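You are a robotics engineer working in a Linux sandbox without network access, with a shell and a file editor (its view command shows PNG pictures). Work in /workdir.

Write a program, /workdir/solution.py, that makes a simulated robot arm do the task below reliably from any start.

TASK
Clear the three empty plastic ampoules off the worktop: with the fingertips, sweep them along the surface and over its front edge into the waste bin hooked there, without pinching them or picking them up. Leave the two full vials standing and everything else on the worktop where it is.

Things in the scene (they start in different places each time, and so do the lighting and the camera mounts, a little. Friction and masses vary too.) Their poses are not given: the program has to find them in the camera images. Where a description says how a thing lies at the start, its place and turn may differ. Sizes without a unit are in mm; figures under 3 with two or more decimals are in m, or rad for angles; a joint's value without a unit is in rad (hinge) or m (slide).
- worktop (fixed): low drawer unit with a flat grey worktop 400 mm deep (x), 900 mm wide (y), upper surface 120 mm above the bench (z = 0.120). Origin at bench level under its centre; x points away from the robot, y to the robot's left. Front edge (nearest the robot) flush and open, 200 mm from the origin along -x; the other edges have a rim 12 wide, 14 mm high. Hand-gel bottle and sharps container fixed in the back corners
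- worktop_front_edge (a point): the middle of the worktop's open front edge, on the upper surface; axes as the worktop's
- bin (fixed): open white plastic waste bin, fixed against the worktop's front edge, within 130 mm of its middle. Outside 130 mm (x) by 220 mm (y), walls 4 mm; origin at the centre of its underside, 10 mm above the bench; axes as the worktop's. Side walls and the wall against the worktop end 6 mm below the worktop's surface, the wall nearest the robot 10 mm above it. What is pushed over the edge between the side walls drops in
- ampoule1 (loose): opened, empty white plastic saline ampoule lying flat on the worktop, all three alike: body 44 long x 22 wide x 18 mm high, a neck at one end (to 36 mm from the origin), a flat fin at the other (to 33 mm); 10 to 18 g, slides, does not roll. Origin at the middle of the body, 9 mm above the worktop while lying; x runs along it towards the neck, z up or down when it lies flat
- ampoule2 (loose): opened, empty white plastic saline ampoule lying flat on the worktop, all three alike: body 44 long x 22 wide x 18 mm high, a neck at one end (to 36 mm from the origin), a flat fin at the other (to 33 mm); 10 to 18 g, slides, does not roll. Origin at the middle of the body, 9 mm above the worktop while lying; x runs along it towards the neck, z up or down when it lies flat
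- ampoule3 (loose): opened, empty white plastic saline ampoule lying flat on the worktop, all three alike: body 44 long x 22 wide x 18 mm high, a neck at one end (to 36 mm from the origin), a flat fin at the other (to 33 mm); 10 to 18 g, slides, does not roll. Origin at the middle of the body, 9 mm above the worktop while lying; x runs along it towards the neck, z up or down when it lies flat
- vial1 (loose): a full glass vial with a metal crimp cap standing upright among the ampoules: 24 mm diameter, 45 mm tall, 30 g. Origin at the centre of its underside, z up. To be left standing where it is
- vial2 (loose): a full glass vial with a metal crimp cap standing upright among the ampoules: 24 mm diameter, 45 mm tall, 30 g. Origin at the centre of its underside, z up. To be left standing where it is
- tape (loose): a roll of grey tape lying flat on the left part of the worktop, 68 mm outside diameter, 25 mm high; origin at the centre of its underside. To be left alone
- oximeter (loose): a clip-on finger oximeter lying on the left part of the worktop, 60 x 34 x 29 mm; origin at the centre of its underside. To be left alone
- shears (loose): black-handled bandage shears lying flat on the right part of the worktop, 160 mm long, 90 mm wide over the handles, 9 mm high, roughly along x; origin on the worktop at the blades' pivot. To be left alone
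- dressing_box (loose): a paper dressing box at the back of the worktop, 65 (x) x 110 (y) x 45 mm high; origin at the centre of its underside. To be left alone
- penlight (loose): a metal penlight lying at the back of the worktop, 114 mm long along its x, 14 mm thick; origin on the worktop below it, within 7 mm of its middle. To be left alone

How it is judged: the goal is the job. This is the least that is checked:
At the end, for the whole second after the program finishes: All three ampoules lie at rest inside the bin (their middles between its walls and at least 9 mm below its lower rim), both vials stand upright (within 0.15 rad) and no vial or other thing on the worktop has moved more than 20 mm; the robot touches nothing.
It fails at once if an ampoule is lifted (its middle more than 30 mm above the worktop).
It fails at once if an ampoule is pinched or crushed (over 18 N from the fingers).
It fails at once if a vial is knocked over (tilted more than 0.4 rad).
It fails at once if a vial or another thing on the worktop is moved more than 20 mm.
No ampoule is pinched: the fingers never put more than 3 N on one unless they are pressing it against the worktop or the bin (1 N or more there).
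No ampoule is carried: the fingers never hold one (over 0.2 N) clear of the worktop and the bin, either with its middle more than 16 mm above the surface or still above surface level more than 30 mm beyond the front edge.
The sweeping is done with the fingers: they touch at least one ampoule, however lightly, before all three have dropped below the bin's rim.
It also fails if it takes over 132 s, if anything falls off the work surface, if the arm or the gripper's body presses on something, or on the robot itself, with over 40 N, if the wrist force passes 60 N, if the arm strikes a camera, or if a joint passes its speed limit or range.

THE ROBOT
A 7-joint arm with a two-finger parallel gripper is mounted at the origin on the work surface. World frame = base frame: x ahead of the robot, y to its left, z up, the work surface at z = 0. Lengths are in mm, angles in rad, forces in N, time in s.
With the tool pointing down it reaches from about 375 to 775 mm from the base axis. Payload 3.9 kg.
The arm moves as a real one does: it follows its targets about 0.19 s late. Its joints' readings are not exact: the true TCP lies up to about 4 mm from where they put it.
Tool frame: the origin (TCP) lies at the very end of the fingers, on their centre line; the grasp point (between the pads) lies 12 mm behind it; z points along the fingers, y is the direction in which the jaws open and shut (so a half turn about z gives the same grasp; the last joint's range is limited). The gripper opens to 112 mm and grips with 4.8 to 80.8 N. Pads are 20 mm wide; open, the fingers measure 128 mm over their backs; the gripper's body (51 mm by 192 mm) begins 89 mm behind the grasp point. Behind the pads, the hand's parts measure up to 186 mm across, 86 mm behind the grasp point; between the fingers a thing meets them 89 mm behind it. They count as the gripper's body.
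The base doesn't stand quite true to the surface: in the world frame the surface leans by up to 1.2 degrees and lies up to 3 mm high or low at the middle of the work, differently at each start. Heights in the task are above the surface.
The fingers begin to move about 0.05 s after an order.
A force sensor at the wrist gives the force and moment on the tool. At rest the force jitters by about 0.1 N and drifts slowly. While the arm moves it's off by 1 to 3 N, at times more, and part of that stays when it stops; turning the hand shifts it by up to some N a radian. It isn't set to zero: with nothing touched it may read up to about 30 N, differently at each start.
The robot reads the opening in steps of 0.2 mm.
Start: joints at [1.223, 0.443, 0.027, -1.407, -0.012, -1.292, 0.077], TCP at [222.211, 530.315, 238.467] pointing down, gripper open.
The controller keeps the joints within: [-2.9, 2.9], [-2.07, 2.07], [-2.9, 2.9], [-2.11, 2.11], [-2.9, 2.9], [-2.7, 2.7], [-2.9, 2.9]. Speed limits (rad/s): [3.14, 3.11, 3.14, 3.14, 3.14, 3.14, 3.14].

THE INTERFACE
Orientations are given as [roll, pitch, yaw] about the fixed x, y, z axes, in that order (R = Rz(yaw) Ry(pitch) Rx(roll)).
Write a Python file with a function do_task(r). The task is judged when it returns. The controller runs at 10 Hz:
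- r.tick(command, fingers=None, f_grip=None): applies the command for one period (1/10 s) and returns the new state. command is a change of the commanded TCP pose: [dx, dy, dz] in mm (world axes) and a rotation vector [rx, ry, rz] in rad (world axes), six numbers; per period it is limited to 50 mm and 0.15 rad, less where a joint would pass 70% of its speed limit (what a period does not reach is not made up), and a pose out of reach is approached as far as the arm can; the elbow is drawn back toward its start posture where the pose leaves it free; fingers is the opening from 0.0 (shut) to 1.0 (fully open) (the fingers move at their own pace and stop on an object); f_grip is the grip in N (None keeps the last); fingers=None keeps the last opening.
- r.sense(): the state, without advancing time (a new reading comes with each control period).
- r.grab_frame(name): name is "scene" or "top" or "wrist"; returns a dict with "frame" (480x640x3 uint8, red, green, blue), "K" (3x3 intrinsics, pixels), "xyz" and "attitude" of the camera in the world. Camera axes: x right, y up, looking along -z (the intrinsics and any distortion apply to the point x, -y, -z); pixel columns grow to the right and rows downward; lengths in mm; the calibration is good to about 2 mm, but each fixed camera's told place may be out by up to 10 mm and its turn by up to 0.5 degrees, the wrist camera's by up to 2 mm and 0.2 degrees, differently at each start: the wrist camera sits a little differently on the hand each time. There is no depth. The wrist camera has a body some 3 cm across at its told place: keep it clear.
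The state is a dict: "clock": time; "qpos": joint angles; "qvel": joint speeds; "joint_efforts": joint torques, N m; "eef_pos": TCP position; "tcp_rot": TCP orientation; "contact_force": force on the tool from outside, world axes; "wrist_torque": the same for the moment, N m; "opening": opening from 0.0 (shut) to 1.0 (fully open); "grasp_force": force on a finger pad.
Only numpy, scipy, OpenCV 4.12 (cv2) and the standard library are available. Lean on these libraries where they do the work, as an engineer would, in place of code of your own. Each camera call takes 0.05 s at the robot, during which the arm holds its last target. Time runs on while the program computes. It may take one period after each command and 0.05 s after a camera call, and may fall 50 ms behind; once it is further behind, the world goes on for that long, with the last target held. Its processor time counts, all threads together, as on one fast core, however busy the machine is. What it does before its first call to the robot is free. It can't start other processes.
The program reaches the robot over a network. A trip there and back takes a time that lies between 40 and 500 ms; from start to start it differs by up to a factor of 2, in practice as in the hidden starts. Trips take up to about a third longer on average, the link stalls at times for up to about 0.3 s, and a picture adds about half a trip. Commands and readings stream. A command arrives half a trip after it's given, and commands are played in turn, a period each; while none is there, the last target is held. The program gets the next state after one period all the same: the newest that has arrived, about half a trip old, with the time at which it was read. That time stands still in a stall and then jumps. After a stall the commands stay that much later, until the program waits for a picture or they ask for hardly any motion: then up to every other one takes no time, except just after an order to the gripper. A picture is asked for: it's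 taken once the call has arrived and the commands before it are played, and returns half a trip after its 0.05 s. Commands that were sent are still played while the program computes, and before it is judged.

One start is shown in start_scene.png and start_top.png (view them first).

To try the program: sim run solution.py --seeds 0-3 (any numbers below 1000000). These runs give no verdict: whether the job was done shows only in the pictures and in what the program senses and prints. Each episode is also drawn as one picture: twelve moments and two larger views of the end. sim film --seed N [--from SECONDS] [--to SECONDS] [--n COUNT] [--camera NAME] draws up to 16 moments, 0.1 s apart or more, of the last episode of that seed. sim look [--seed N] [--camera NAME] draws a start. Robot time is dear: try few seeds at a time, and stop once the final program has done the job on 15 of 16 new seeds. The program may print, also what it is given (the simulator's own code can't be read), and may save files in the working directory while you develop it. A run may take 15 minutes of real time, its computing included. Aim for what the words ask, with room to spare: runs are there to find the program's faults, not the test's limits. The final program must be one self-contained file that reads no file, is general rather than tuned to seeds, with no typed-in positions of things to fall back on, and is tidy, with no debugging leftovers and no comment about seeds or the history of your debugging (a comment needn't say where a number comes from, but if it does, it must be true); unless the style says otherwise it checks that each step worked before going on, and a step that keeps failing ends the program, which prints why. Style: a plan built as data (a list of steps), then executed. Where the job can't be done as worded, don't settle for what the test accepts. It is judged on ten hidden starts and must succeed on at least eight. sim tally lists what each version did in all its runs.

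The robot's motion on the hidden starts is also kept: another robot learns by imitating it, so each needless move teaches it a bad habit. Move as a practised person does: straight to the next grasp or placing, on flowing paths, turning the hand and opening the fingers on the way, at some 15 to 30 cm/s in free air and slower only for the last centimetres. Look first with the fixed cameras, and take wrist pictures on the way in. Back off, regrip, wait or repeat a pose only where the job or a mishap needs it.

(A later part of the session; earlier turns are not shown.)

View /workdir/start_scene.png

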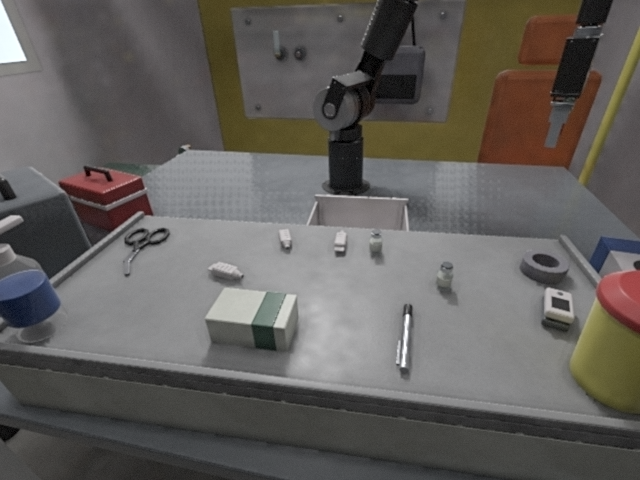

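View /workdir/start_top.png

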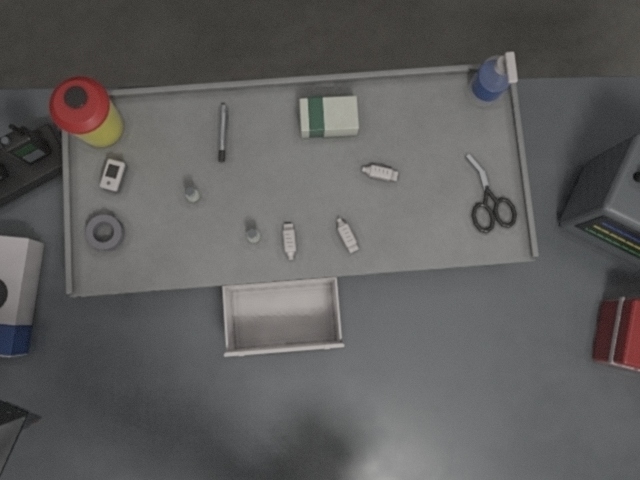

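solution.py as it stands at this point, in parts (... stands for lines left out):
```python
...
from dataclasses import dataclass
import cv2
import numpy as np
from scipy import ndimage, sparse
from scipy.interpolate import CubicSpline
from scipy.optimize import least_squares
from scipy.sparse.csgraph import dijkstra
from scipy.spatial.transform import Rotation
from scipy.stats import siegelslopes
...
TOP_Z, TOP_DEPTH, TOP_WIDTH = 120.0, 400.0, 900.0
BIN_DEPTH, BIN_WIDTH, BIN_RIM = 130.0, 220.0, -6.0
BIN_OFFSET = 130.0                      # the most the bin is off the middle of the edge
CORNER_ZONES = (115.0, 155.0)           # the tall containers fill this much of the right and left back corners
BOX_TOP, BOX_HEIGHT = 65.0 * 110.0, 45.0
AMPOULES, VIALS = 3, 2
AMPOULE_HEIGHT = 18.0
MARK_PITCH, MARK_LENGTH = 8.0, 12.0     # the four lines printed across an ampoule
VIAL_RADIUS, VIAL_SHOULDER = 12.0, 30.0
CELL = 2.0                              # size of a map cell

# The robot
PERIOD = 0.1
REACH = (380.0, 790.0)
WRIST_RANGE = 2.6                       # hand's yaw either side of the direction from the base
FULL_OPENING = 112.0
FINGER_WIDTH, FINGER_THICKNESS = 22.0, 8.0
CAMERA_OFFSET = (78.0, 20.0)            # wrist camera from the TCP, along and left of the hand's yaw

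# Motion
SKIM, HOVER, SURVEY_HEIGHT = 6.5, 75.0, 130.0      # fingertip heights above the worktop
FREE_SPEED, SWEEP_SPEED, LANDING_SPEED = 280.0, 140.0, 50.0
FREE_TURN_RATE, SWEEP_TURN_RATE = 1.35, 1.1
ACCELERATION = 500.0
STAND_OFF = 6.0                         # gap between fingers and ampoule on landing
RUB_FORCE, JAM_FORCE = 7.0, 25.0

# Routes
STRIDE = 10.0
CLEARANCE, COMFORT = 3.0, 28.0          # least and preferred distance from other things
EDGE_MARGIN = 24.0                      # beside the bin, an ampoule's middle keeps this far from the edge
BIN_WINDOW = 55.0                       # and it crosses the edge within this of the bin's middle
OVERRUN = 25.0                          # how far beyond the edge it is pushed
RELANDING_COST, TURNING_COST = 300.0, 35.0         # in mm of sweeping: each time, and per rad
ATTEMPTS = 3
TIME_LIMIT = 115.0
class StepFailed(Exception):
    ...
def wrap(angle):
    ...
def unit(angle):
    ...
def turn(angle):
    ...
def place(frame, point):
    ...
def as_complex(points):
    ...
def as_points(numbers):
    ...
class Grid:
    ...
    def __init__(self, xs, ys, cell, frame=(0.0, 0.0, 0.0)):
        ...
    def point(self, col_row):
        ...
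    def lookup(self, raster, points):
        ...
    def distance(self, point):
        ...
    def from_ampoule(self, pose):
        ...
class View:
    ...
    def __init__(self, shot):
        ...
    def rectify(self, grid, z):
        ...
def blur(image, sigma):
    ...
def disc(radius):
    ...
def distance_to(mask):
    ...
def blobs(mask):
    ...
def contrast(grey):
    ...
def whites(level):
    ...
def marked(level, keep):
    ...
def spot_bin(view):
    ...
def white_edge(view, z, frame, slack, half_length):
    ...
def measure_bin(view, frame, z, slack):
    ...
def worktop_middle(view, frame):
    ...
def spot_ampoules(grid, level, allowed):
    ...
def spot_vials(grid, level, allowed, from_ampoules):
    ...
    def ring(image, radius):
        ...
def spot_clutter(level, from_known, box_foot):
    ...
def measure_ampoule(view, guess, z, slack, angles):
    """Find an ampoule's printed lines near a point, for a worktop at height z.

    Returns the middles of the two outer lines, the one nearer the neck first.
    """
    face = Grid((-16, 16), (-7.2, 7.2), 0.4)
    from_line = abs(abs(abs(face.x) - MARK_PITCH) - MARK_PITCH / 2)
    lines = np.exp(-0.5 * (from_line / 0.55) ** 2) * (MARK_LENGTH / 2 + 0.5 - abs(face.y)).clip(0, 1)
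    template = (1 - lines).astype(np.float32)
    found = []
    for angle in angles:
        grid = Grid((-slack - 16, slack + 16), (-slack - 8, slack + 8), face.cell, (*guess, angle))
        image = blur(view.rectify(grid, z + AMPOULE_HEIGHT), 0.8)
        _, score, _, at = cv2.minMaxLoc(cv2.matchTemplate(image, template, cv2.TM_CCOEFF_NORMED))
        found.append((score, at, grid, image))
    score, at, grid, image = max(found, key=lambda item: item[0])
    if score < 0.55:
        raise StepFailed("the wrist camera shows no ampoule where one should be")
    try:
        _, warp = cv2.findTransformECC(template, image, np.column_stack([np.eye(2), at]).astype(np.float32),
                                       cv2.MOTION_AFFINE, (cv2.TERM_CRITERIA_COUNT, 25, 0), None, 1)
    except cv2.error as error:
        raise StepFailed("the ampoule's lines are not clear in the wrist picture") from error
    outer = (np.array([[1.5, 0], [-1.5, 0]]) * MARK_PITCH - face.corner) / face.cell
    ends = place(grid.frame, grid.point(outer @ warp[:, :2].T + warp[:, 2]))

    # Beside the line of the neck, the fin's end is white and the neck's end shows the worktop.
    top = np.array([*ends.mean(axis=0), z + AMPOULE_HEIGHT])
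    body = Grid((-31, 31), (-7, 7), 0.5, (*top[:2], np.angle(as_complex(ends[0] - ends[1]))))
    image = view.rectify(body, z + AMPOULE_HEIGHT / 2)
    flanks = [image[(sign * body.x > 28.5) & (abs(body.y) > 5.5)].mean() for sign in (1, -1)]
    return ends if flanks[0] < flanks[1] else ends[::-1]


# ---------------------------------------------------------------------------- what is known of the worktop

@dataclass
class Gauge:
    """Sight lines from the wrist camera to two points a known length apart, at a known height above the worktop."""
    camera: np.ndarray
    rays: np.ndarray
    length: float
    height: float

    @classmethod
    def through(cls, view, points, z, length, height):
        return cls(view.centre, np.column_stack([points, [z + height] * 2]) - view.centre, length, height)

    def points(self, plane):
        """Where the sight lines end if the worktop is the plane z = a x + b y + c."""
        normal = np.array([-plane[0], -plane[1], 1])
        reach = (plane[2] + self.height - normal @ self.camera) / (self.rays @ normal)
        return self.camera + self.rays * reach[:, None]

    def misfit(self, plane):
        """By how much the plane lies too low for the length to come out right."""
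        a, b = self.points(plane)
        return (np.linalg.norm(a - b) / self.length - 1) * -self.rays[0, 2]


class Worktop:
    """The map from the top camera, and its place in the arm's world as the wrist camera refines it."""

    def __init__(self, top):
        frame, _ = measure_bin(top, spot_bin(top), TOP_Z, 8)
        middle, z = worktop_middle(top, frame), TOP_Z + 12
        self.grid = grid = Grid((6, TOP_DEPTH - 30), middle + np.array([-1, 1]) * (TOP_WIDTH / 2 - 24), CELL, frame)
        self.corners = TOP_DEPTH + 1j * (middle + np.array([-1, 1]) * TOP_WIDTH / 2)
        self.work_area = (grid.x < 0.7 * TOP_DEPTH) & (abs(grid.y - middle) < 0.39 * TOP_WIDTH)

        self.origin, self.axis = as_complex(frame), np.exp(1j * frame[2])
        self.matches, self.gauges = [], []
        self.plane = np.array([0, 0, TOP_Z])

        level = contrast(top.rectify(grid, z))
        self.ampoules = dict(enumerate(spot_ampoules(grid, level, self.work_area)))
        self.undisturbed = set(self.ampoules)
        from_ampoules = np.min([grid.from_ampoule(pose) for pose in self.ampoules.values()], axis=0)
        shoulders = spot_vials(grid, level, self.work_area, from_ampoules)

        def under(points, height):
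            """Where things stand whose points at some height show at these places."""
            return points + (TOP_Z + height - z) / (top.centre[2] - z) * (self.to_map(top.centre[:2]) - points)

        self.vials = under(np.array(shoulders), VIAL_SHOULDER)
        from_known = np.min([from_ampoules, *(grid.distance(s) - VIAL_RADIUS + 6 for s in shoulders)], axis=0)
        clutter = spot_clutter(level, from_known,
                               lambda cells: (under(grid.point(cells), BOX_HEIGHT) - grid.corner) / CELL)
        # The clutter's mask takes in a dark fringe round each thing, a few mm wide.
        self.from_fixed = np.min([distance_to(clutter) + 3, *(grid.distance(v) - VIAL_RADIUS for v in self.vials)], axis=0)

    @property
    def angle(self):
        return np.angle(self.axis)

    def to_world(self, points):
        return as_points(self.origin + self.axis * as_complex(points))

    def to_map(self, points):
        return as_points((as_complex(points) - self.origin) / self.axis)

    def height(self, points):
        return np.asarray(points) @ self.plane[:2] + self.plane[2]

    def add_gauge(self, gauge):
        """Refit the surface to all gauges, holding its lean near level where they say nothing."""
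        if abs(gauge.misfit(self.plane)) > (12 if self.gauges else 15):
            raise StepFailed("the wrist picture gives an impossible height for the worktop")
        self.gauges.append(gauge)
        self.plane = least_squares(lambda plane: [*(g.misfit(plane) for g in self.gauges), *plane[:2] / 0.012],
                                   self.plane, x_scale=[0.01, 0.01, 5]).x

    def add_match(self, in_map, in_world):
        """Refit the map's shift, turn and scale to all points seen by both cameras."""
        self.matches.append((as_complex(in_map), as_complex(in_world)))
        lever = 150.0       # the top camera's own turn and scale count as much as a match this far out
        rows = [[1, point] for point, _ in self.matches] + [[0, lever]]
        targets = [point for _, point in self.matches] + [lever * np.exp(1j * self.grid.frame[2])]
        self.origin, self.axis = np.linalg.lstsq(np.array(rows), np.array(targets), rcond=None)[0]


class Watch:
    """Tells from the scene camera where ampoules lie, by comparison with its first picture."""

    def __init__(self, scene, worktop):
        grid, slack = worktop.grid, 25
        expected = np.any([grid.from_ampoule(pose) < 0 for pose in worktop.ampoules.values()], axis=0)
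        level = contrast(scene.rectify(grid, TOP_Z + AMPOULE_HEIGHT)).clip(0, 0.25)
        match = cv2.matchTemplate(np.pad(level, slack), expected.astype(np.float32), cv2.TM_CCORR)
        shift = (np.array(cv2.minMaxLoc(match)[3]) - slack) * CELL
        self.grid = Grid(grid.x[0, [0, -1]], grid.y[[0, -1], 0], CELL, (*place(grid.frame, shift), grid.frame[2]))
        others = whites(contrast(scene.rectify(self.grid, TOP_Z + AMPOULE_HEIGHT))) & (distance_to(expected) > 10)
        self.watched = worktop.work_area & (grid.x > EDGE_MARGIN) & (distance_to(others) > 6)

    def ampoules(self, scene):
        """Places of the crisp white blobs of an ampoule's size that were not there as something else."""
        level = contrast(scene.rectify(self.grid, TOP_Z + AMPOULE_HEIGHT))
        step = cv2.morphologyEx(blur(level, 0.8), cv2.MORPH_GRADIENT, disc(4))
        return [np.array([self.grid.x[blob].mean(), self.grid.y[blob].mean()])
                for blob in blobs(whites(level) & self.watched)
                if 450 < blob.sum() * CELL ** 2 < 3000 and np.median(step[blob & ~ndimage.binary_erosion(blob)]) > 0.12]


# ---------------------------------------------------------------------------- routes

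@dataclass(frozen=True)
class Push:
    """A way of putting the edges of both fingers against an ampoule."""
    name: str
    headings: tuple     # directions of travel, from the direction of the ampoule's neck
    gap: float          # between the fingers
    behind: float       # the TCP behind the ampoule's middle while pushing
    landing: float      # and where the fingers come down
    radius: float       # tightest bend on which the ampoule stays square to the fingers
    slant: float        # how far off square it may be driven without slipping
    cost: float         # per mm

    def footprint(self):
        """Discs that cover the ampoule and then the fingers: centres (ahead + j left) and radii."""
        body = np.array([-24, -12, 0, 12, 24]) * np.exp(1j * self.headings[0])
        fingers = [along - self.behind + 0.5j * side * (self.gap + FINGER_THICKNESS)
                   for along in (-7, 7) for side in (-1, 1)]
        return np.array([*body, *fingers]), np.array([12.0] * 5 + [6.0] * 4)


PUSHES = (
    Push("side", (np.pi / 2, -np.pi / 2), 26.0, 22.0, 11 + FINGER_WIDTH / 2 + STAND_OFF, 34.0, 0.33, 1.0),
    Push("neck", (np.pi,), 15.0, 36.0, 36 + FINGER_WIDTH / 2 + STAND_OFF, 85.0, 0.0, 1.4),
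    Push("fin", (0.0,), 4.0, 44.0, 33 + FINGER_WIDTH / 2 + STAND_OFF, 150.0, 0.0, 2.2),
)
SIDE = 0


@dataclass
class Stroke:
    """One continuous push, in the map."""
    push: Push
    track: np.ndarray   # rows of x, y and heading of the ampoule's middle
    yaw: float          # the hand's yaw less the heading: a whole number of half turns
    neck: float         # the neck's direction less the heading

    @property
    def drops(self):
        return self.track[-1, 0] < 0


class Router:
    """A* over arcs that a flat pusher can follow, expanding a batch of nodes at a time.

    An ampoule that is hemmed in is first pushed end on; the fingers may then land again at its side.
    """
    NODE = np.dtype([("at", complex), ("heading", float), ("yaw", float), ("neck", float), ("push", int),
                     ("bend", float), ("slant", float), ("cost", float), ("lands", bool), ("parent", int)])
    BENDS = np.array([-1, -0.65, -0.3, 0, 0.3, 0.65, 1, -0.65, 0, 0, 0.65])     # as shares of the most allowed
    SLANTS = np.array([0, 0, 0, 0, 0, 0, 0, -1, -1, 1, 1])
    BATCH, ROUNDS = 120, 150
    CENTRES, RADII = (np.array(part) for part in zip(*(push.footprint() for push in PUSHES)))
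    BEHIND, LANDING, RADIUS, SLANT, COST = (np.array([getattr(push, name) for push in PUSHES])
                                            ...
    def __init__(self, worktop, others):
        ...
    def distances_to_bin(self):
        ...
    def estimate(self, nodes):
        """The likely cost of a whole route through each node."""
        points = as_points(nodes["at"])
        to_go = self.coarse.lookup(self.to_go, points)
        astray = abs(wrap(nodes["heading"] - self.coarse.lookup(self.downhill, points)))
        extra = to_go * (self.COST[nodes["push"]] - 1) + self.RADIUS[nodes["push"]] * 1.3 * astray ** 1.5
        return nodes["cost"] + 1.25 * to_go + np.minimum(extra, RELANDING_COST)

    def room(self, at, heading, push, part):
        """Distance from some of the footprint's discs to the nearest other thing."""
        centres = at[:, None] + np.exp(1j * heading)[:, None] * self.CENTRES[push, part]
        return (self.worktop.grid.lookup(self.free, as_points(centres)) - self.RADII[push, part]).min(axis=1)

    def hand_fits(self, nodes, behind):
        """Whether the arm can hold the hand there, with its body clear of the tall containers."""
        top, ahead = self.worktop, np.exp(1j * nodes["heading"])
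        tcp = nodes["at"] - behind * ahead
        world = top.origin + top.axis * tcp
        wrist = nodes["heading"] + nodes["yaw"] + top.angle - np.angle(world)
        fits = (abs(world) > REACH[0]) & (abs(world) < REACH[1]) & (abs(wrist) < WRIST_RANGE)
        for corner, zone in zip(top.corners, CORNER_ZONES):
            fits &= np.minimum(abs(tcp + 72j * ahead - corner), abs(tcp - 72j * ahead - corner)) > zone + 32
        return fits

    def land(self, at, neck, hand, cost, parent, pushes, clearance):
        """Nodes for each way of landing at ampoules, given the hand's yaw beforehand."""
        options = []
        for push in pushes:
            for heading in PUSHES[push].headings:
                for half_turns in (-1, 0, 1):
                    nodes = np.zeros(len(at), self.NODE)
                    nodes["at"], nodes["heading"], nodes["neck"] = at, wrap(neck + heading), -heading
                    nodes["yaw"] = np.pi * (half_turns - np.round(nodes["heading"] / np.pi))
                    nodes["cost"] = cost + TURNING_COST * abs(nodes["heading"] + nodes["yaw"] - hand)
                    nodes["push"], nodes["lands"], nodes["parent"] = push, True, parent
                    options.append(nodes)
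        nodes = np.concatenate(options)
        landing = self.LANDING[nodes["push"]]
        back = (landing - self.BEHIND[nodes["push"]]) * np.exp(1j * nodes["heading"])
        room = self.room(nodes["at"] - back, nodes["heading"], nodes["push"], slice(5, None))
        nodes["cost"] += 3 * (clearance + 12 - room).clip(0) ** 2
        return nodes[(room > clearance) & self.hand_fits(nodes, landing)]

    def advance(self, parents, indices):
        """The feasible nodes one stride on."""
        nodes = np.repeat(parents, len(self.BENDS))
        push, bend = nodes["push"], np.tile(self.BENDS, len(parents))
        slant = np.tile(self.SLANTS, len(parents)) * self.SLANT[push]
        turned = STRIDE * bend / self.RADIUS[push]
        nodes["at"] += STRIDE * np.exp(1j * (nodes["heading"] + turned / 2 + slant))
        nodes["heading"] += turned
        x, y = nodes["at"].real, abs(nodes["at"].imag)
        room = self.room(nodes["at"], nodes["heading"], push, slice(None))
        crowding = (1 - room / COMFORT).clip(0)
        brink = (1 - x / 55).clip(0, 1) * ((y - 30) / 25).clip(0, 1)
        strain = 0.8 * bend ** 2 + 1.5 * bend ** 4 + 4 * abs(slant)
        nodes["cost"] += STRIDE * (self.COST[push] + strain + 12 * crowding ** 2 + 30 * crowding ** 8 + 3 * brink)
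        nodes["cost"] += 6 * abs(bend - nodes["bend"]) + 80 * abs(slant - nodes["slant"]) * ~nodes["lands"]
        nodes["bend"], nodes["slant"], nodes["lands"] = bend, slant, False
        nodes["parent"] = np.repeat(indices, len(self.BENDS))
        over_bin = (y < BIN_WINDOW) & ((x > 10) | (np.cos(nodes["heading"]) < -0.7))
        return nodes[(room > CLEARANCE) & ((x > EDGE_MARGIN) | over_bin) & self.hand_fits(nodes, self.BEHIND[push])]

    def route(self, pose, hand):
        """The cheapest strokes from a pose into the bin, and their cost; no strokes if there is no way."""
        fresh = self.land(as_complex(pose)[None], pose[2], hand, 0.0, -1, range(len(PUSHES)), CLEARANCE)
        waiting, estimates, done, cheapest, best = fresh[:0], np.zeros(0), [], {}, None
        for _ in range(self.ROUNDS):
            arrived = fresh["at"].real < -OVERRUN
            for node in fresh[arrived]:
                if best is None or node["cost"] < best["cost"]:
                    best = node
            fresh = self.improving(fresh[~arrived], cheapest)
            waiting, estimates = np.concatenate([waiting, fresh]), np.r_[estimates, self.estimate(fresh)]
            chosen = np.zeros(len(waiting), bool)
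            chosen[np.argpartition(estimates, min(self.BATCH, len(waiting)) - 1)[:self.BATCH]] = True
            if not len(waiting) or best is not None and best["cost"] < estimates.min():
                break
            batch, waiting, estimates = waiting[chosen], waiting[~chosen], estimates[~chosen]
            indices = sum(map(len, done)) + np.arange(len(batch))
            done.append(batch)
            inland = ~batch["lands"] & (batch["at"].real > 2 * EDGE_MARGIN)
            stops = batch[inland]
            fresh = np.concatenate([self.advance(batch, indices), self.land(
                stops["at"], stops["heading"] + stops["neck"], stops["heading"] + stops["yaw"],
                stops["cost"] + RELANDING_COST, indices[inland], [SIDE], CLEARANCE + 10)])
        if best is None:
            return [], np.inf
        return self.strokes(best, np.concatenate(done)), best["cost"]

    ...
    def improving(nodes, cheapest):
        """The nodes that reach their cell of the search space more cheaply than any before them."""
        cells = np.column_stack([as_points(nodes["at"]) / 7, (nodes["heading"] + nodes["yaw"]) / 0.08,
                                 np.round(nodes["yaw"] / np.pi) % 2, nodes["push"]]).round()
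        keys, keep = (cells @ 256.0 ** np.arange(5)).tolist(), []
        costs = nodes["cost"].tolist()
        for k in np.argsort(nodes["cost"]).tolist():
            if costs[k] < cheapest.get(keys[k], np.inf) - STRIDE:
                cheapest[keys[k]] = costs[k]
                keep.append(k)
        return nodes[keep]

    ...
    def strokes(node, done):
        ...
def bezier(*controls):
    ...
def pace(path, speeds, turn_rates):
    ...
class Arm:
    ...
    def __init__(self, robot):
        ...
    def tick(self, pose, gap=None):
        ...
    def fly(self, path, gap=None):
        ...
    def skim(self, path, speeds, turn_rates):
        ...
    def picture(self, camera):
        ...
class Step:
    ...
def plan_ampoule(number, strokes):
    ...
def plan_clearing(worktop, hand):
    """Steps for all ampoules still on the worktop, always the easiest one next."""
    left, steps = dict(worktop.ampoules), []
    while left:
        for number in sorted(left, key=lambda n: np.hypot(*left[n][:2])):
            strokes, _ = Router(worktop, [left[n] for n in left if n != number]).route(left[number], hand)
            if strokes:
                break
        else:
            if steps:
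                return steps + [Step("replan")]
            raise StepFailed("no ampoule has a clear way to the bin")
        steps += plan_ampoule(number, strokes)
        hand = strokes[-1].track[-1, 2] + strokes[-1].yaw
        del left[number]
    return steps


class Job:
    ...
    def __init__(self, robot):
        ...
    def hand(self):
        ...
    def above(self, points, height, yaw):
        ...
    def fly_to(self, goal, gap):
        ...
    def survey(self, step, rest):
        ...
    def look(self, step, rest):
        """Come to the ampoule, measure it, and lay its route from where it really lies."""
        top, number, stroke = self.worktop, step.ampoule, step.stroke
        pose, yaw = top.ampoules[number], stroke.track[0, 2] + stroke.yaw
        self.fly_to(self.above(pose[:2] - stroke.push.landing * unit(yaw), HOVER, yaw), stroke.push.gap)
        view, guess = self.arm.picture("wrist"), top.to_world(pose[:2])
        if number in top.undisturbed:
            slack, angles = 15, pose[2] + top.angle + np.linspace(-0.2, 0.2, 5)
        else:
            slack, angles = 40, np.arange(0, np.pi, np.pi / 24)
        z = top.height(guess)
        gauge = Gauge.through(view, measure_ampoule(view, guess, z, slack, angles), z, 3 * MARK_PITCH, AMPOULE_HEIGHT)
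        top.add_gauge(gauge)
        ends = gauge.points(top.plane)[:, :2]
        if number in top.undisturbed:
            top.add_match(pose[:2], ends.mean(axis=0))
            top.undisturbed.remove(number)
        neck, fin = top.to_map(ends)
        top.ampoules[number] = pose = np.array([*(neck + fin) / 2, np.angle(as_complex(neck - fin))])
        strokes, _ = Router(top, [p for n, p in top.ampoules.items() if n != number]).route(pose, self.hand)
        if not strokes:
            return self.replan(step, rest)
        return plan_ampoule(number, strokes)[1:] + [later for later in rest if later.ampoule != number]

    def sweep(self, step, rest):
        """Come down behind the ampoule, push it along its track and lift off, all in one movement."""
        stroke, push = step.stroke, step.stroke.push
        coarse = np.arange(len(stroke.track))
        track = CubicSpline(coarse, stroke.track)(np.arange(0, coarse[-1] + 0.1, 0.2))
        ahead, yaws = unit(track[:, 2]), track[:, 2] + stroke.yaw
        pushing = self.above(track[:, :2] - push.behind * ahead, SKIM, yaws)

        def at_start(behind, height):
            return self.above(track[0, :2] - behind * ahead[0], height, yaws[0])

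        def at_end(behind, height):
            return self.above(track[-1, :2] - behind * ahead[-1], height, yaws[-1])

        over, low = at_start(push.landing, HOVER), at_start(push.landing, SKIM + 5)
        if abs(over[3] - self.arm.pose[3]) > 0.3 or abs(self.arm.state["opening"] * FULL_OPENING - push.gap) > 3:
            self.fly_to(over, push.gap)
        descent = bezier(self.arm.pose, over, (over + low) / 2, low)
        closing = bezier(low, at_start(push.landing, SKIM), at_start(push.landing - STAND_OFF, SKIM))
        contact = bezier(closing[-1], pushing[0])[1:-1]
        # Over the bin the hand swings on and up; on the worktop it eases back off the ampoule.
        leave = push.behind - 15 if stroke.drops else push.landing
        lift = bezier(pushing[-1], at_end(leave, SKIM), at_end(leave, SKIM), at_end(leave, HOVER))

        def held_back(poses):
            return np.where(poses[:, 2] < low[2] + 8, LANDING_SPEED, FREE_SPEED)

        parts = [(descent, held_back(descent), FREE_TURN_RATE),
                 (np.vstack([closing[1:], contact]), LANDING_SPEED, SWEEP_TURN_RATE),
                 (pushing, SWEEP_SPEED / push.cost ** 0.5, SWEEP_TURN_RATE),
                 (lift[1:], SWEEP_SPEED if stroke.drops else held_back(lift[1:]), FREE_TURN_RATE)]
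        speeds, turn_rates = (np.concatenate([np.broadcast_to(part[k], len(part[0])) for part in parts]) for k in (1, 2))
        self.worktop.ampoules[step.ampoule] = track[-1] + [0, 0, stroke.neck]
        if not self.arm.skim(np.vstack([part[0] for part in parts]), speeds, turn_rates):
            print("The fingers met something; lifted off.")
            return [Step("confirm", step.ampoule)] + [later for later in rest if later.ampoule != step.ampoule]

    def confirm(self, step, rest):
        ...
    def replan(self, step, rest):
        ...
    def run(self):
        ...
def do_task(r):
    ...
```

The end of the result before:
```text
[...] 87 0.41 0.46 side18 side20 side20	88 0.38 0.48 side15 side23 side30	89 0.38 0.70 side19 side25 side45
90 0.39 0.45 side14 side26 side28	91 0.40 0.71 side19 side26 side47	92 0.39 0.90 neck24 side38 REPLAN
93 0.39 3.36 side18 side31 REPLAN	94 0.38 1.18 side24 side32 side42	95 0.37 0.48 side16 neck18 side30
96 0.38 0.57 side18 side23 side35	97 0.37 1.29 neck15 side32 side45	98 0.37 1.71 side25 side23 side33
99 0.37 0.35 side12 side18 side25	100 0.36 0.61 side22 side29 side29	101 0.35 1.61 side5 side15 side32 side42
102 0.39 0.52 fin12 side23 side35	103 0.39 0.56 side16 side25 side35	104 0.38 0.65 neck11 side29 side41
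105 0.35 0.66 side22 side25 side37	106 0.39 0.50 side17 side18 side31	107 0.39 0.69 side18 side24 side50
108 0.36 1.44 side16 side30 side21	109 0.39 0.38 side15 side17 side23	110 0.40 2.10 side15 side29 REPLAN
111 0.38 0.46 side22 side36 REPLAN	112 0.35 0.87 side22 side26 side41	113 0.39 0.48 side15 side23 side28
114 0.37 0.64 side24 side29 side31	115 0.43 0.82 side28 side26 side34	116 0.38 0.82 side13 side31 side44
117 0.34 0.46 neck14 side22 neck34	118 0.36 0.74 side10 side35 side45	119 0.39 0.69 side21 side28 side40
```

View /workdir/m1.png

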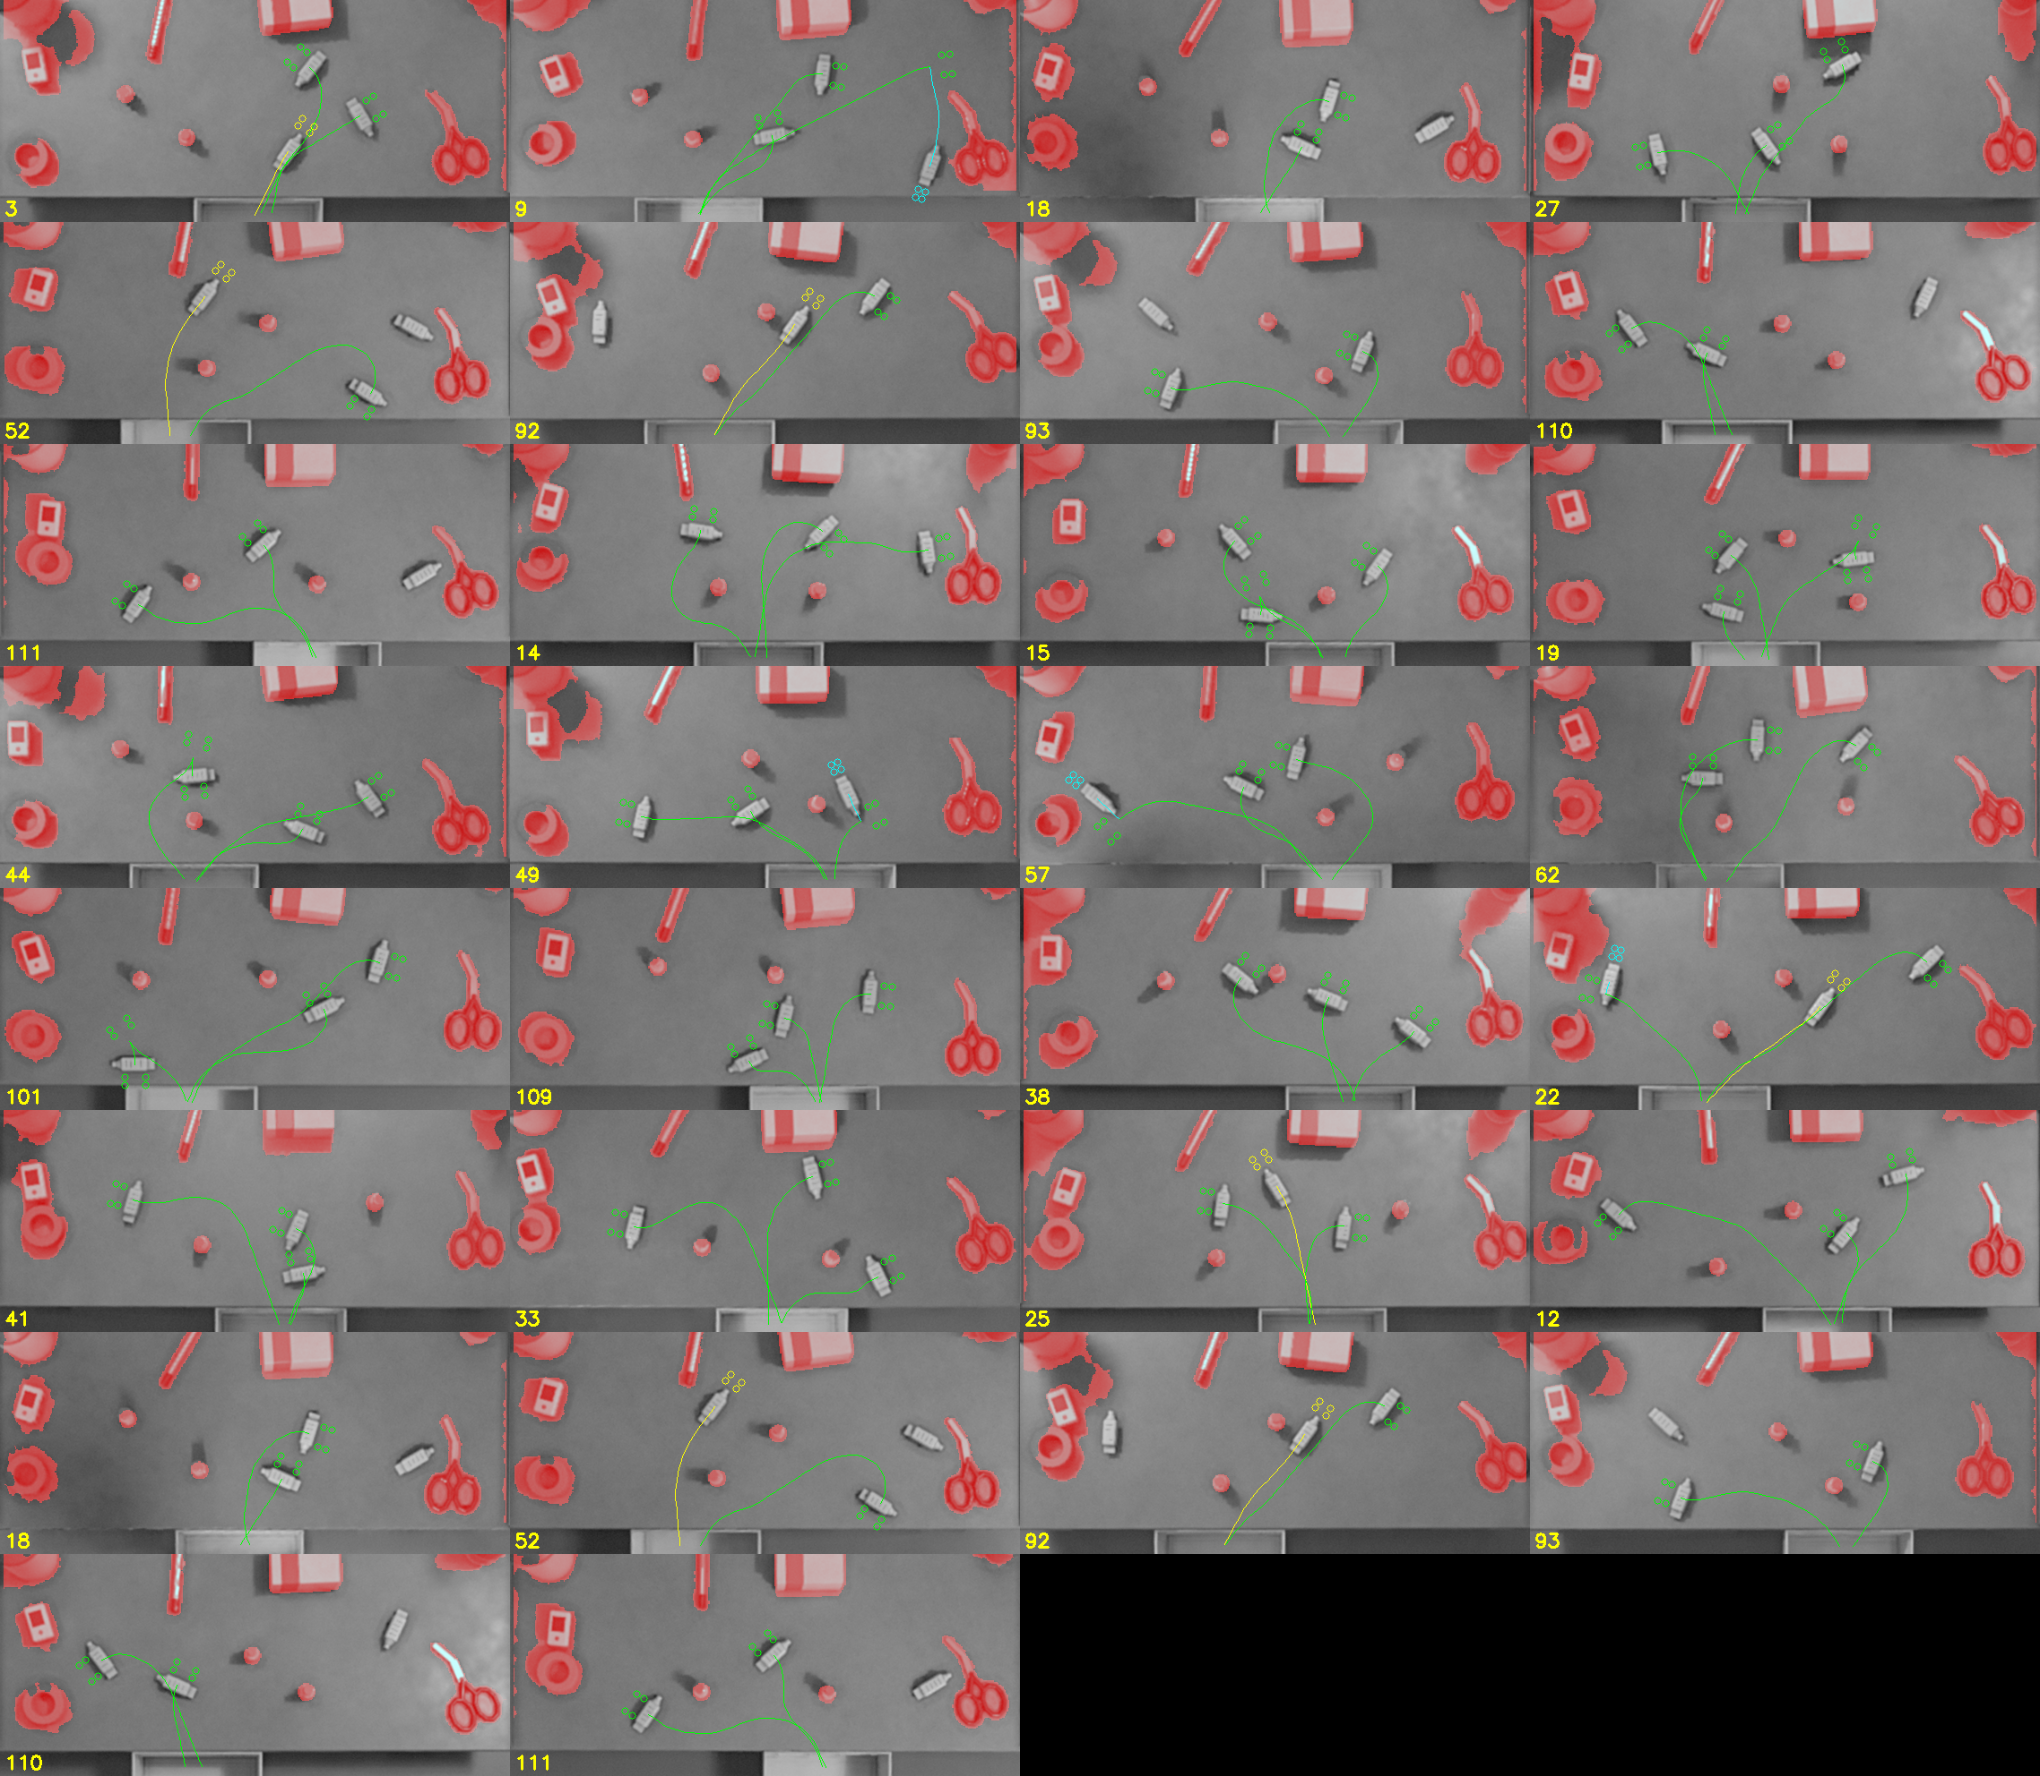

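```bash
cd /workdir; python3 - <<'E'
s=open('solution.py').read()
def rep(a,b,c=1):
    global s
    assert s.count(a)>=1,a
    s=s.replace(a,b)
a=s.index("@dataclass(frozen=True)"); b=s.index("@dataclass\nclass Stroke")
s=s[:a]+'''@dataclass(frozen=True)
class Push:
    """A way of putting the fingers against an ampoule."""
    name: str
    headings: tuple     # directions of travel, from the direction of the ampoule's neck
    yaw: float          # the hand's yaw from the direction of travel, give or take half turns
    gap: float          # between the fingers
    behind: float       # the TCP behind the ampoule's middle while pushing
    landing: float      # and where the hand comes down
    radius: float       # tightest bend on which the ampoule stays square to the fingers
    slant: float        # how far off square it may be driven without slipping
    cost: float         # per mm, higher for the less steady ways

    def footprint(self):
        """Centres (ahead + j left) of discs that cover the ampoule and then the fingers."""
        body = np.array([-24, -12, 0, 12, 24]) * np.exp(1j * self.headings[0])
        fingers = np.array([along + 0.5j * side * (self.gap + FINGER_THICKNESS) for along in (-7, 7) for side in (-1, 1)])
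        return np.r_[body, fingers * np.exp(1j * self.yaw) - self.behind]


PUSHES = (
    # The edges of both fingers against the ampoule's side: the usual way.
    Push("side", (np.pi / 2, -np.pi / 2), yaw=0, gap=26, behind=22, landing=28, radius=34, slant=0.33, cost=1),
    # End on, with the neck lying loose between the fingers.
    Push("neck", (np.pi,), yaw=0, gap=15, behind=36, landing=53, radius=85, slant=0, cost=1.5),
    # End on against the fin.
    Push("fin", (0,), yaw=0, gap=4, behind=44, landing=50, radius=150, slant=0, cost=2.4),
    # The flat of one finger, the other well clear: fits the narrowest gaps, but is not used over the edge.
    Push("flat", (np.pi / 2, -np.pi / 2), yaw=np.pi / 2, gap=48, behind=-13, landing=-7, radius=110, slant=0, cost=3.5),
)
SIDE, FLAT = 0, 3


'''+s[b:]
rep("FINGER_WIDTH, FINGER_THICKNESS = 22.0, 8.0","FINGER_THICKNESS = 8.0")
rep("STAND_OFF = 6.0                         # gap between fingers and ampoule on landing\n","")
rep("# the hand's yaw less the heading: a whole number of half turns","# the hand's yaw less the heading")
rep("    An ampoule that is hemmed in is first pushed end on; the fingers may then land again at its side.","    A hemmed-in ampoule is first moved clear in whatever way fits; the fingers then land again at its side.")
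rep("    CENTRES, RADII = (np.array(part) for part in zip(*(push.footprint() for push in PUSHES)))\n","    CENTRES, RADII = np.array([push.footprint() for push in PUSHES]), np.array([12] * 5 + [6] * 4)\n")
rep("self.RADII[push, part]","self.RADII[part]")
rep('''        top, ahead = self.worktop, np.exp(1j * nodes["heading"])
        tcp = nodes["at"] - behind * ahead
        world = top.origin + top.axis * tcp
        wrist = nodes["heading"] + nodes["yaw"] + top.angle - np.angle(world)
''','''        top, yaw = self.worktop, nodes["heading"] + nodes["yaw"]
        tcp, end = nodes["at"] - behind * np.exp(1j * nodes["heading"]), 72j * np.exp(1j * yaw)
        world = top.origin + top.axis * tcp
        wrist = yaw + top.angle - np.angle(world)
''')
rep("abs(tcp + 72j * ahead - corner), abs(tcp - 72j * ahead - corner)","abs(tcp + end - corner), abs(tcp - end - corner)")
rep('''nodes["yaw"] = np.pi * (half_turns - np.round(nodes["heading"] / np.pi))''','''yaw = PUSHES[push].yaw
                    nodes["yaw"] = yaw + np.pi * (half_turns - np.round((nodes["heading"] + yaw) / np.pi))''')
rep('np.round(nodes["yaw"] / np.pi) % 2','np.round(nodes["yaw"] / (np.pi / 2)) % 4')
rep("over_bin = (y < BIN_WINDOW) &","over_bin = (y < BIN_WINDOW) & (push != FLAT) &")
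rep('''        """The likely cost of a whole route through each node."""''','''        """The likely cost from each node to the bin."""''')
rep('''return nodes["cost"] + 1.25 * to_go + np.minimum(extra, RELANDING_COST)''','''return to_go + np.minimum(extra, RELANDING_COST)''')
a=s.index("    def route("); b=s.index("            batch, waiting, estimates")
s=s[:a]+'''    def route(self, pose, hand, ready=None):
        """Strokes that take an ampoule from a pose into the bin, or none if there is no way.

        If the hand stands ready for a certain push, routes that begin with it come first.
        """
        starts = self.land(as_complex(pose)[None], pose[2], hand, 0.0, -1, range(len(PUSHES)), CLEARANCE)
        if ready:
            same = (starts["push"] == PUSHES.index(ready.push)) & (abs(starts["heading"] + starts["yaw"] - hand) < 0.6)
            strokes = self.search(starts[same & (np.cos(starts["heading"] - ready.track[0, 2]) > 0)])
            if strokes:
                return strokes
        return self.search(starts)

    def search(self, fresh):
        waiting, estimates, done, cheapest, best = fresh[:0], np.zeros(0), [], {}, None
        for greed in self.GREED:
            arrived = fresh["at"].real < -OVERRUN
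            for node in fresh[arrived]:
                if best is None or node["cost"] < best["cost"]:
                    best = node
            fresh = self.improving(fresh[~arrived], cheapest)
            waiting, estimates = np.concatenate([waiting, fresh]), np.r_[estimates, self.estimate(fresh)]
            totals = waiting["cost"] + greed * estimates
            if not len(waiting) or best is not None and best["cost"] < totals.min():
                break
            chosen = np.zeros(len(waiting), bool)
            chosen[np.argpartition(totals, min(self.BATCH, len(waiting)) - 1)[:self.BATCH]] = True
'''+s[b:]
rep('''        if best is None:
            return [], np.inf
        return self.strokes(best, np.concatenate(done)), best["cost"]''','''        return [] if best is None else self.strokes(best, np.concatenate(done))''')
rep("    BATCH, ROUNDS = 120, 150\n","    BATCH = 120\n    GREED = 1.25 + (np.arange(160) / 60) ** 3       # weight of the estimate, round by round\n")
rep("strokes, _ = Router","strokes = Router")
rep(".route(pose, self.hand)",".route(pose, self.hand, stroke)")
rep('''        self.fly_to(self.above(pose[:2] - stroke.push.landing * unit(yaw), HOVER, yaw), stroke.push.gap)
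''','''        # The ampoule must lie on the camera's side of the fingers.
        aside = np.clip(abs(stroke.push.landing), 45 if stroke.push.yaw else 0, None)
        goal = self.above(pose[:2] - aside * unit(yaw), HOVER, yaw)
        goal[:2] *= min(1, REACH[1] / np.hypot(*goal[:2]))
        self.fly_to(goal, stroke.push.gap)
''')
rep("np.clip(abs(stroke.push.landing), 45 if stroke.push.yaw else 0, None)","max(PUSH.landing for PUSH in PUSHES) if stroke.push.yaw else stroke.push.landing".replace("max(PUSH.landing for PUSH in PUSHES)","45"))
rep("at_start(push.landing - STAND_OFF, SKIM))","at_start(push.landing - 5, SKIM))")
# lost ampoules
rep('''        gauge = Gauge.through(view, measure_ampoule(view, guess, z, slack, angles), z, 3 * MARK_PITCH, AMPOULE_HEIGHT)
''','''        gauge = Gauge.through(view, measure_ampoule(view, guess, z, slack, angles), z, 3 * MARK_PITCH, AMPOULE_HEIGHT)
''')
open('solution.py','w').write(s)
E
OMP_NUM_THREADS=1 python3 t4.py "range(120)" > o.txt; paste - - - < o.txt;  OMP_NUM_THREADS=1 python3 t4.py "[3,9,18,27,52,92,93,110,111,14,15,19,44,49,57,62,101,109,38,22,21,24,64,98,$(grep REPLAN o.txt | cut -d' ' -f1 | paste -sd,)]" >/dev/null
```

View /workdir/m1.png

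```text
0 0.53 0.74 side15 side27 side46		
Traceback (most recent call last):
  File "/workdir/t4.py", line 33, in <module>
    L.append(draw(w,v,steps,str(s)))
             ~~~~^^^^^^^^^^^^^^^^^^
  File "/workdir/t4.py", line 16, in draw
    c,r=k.push.footprint(); p=k.track[0]
    ^^^
ValueError: too many values to unpack (expected 2)
Traceback (most recent call last):
  File "/workdir/t4.py", line 33, in <module>
    L.append(draw(w,v,steps,str(s)))
             ~~~~^^^^^^^^^^^^^^^^^^
  File "/workdir/t4.py", line 16, in draw
    c,r=k.push.footprint(); p=k.track[0]
    ^^^
ValueError: too many values to unpack (expected 2)
```

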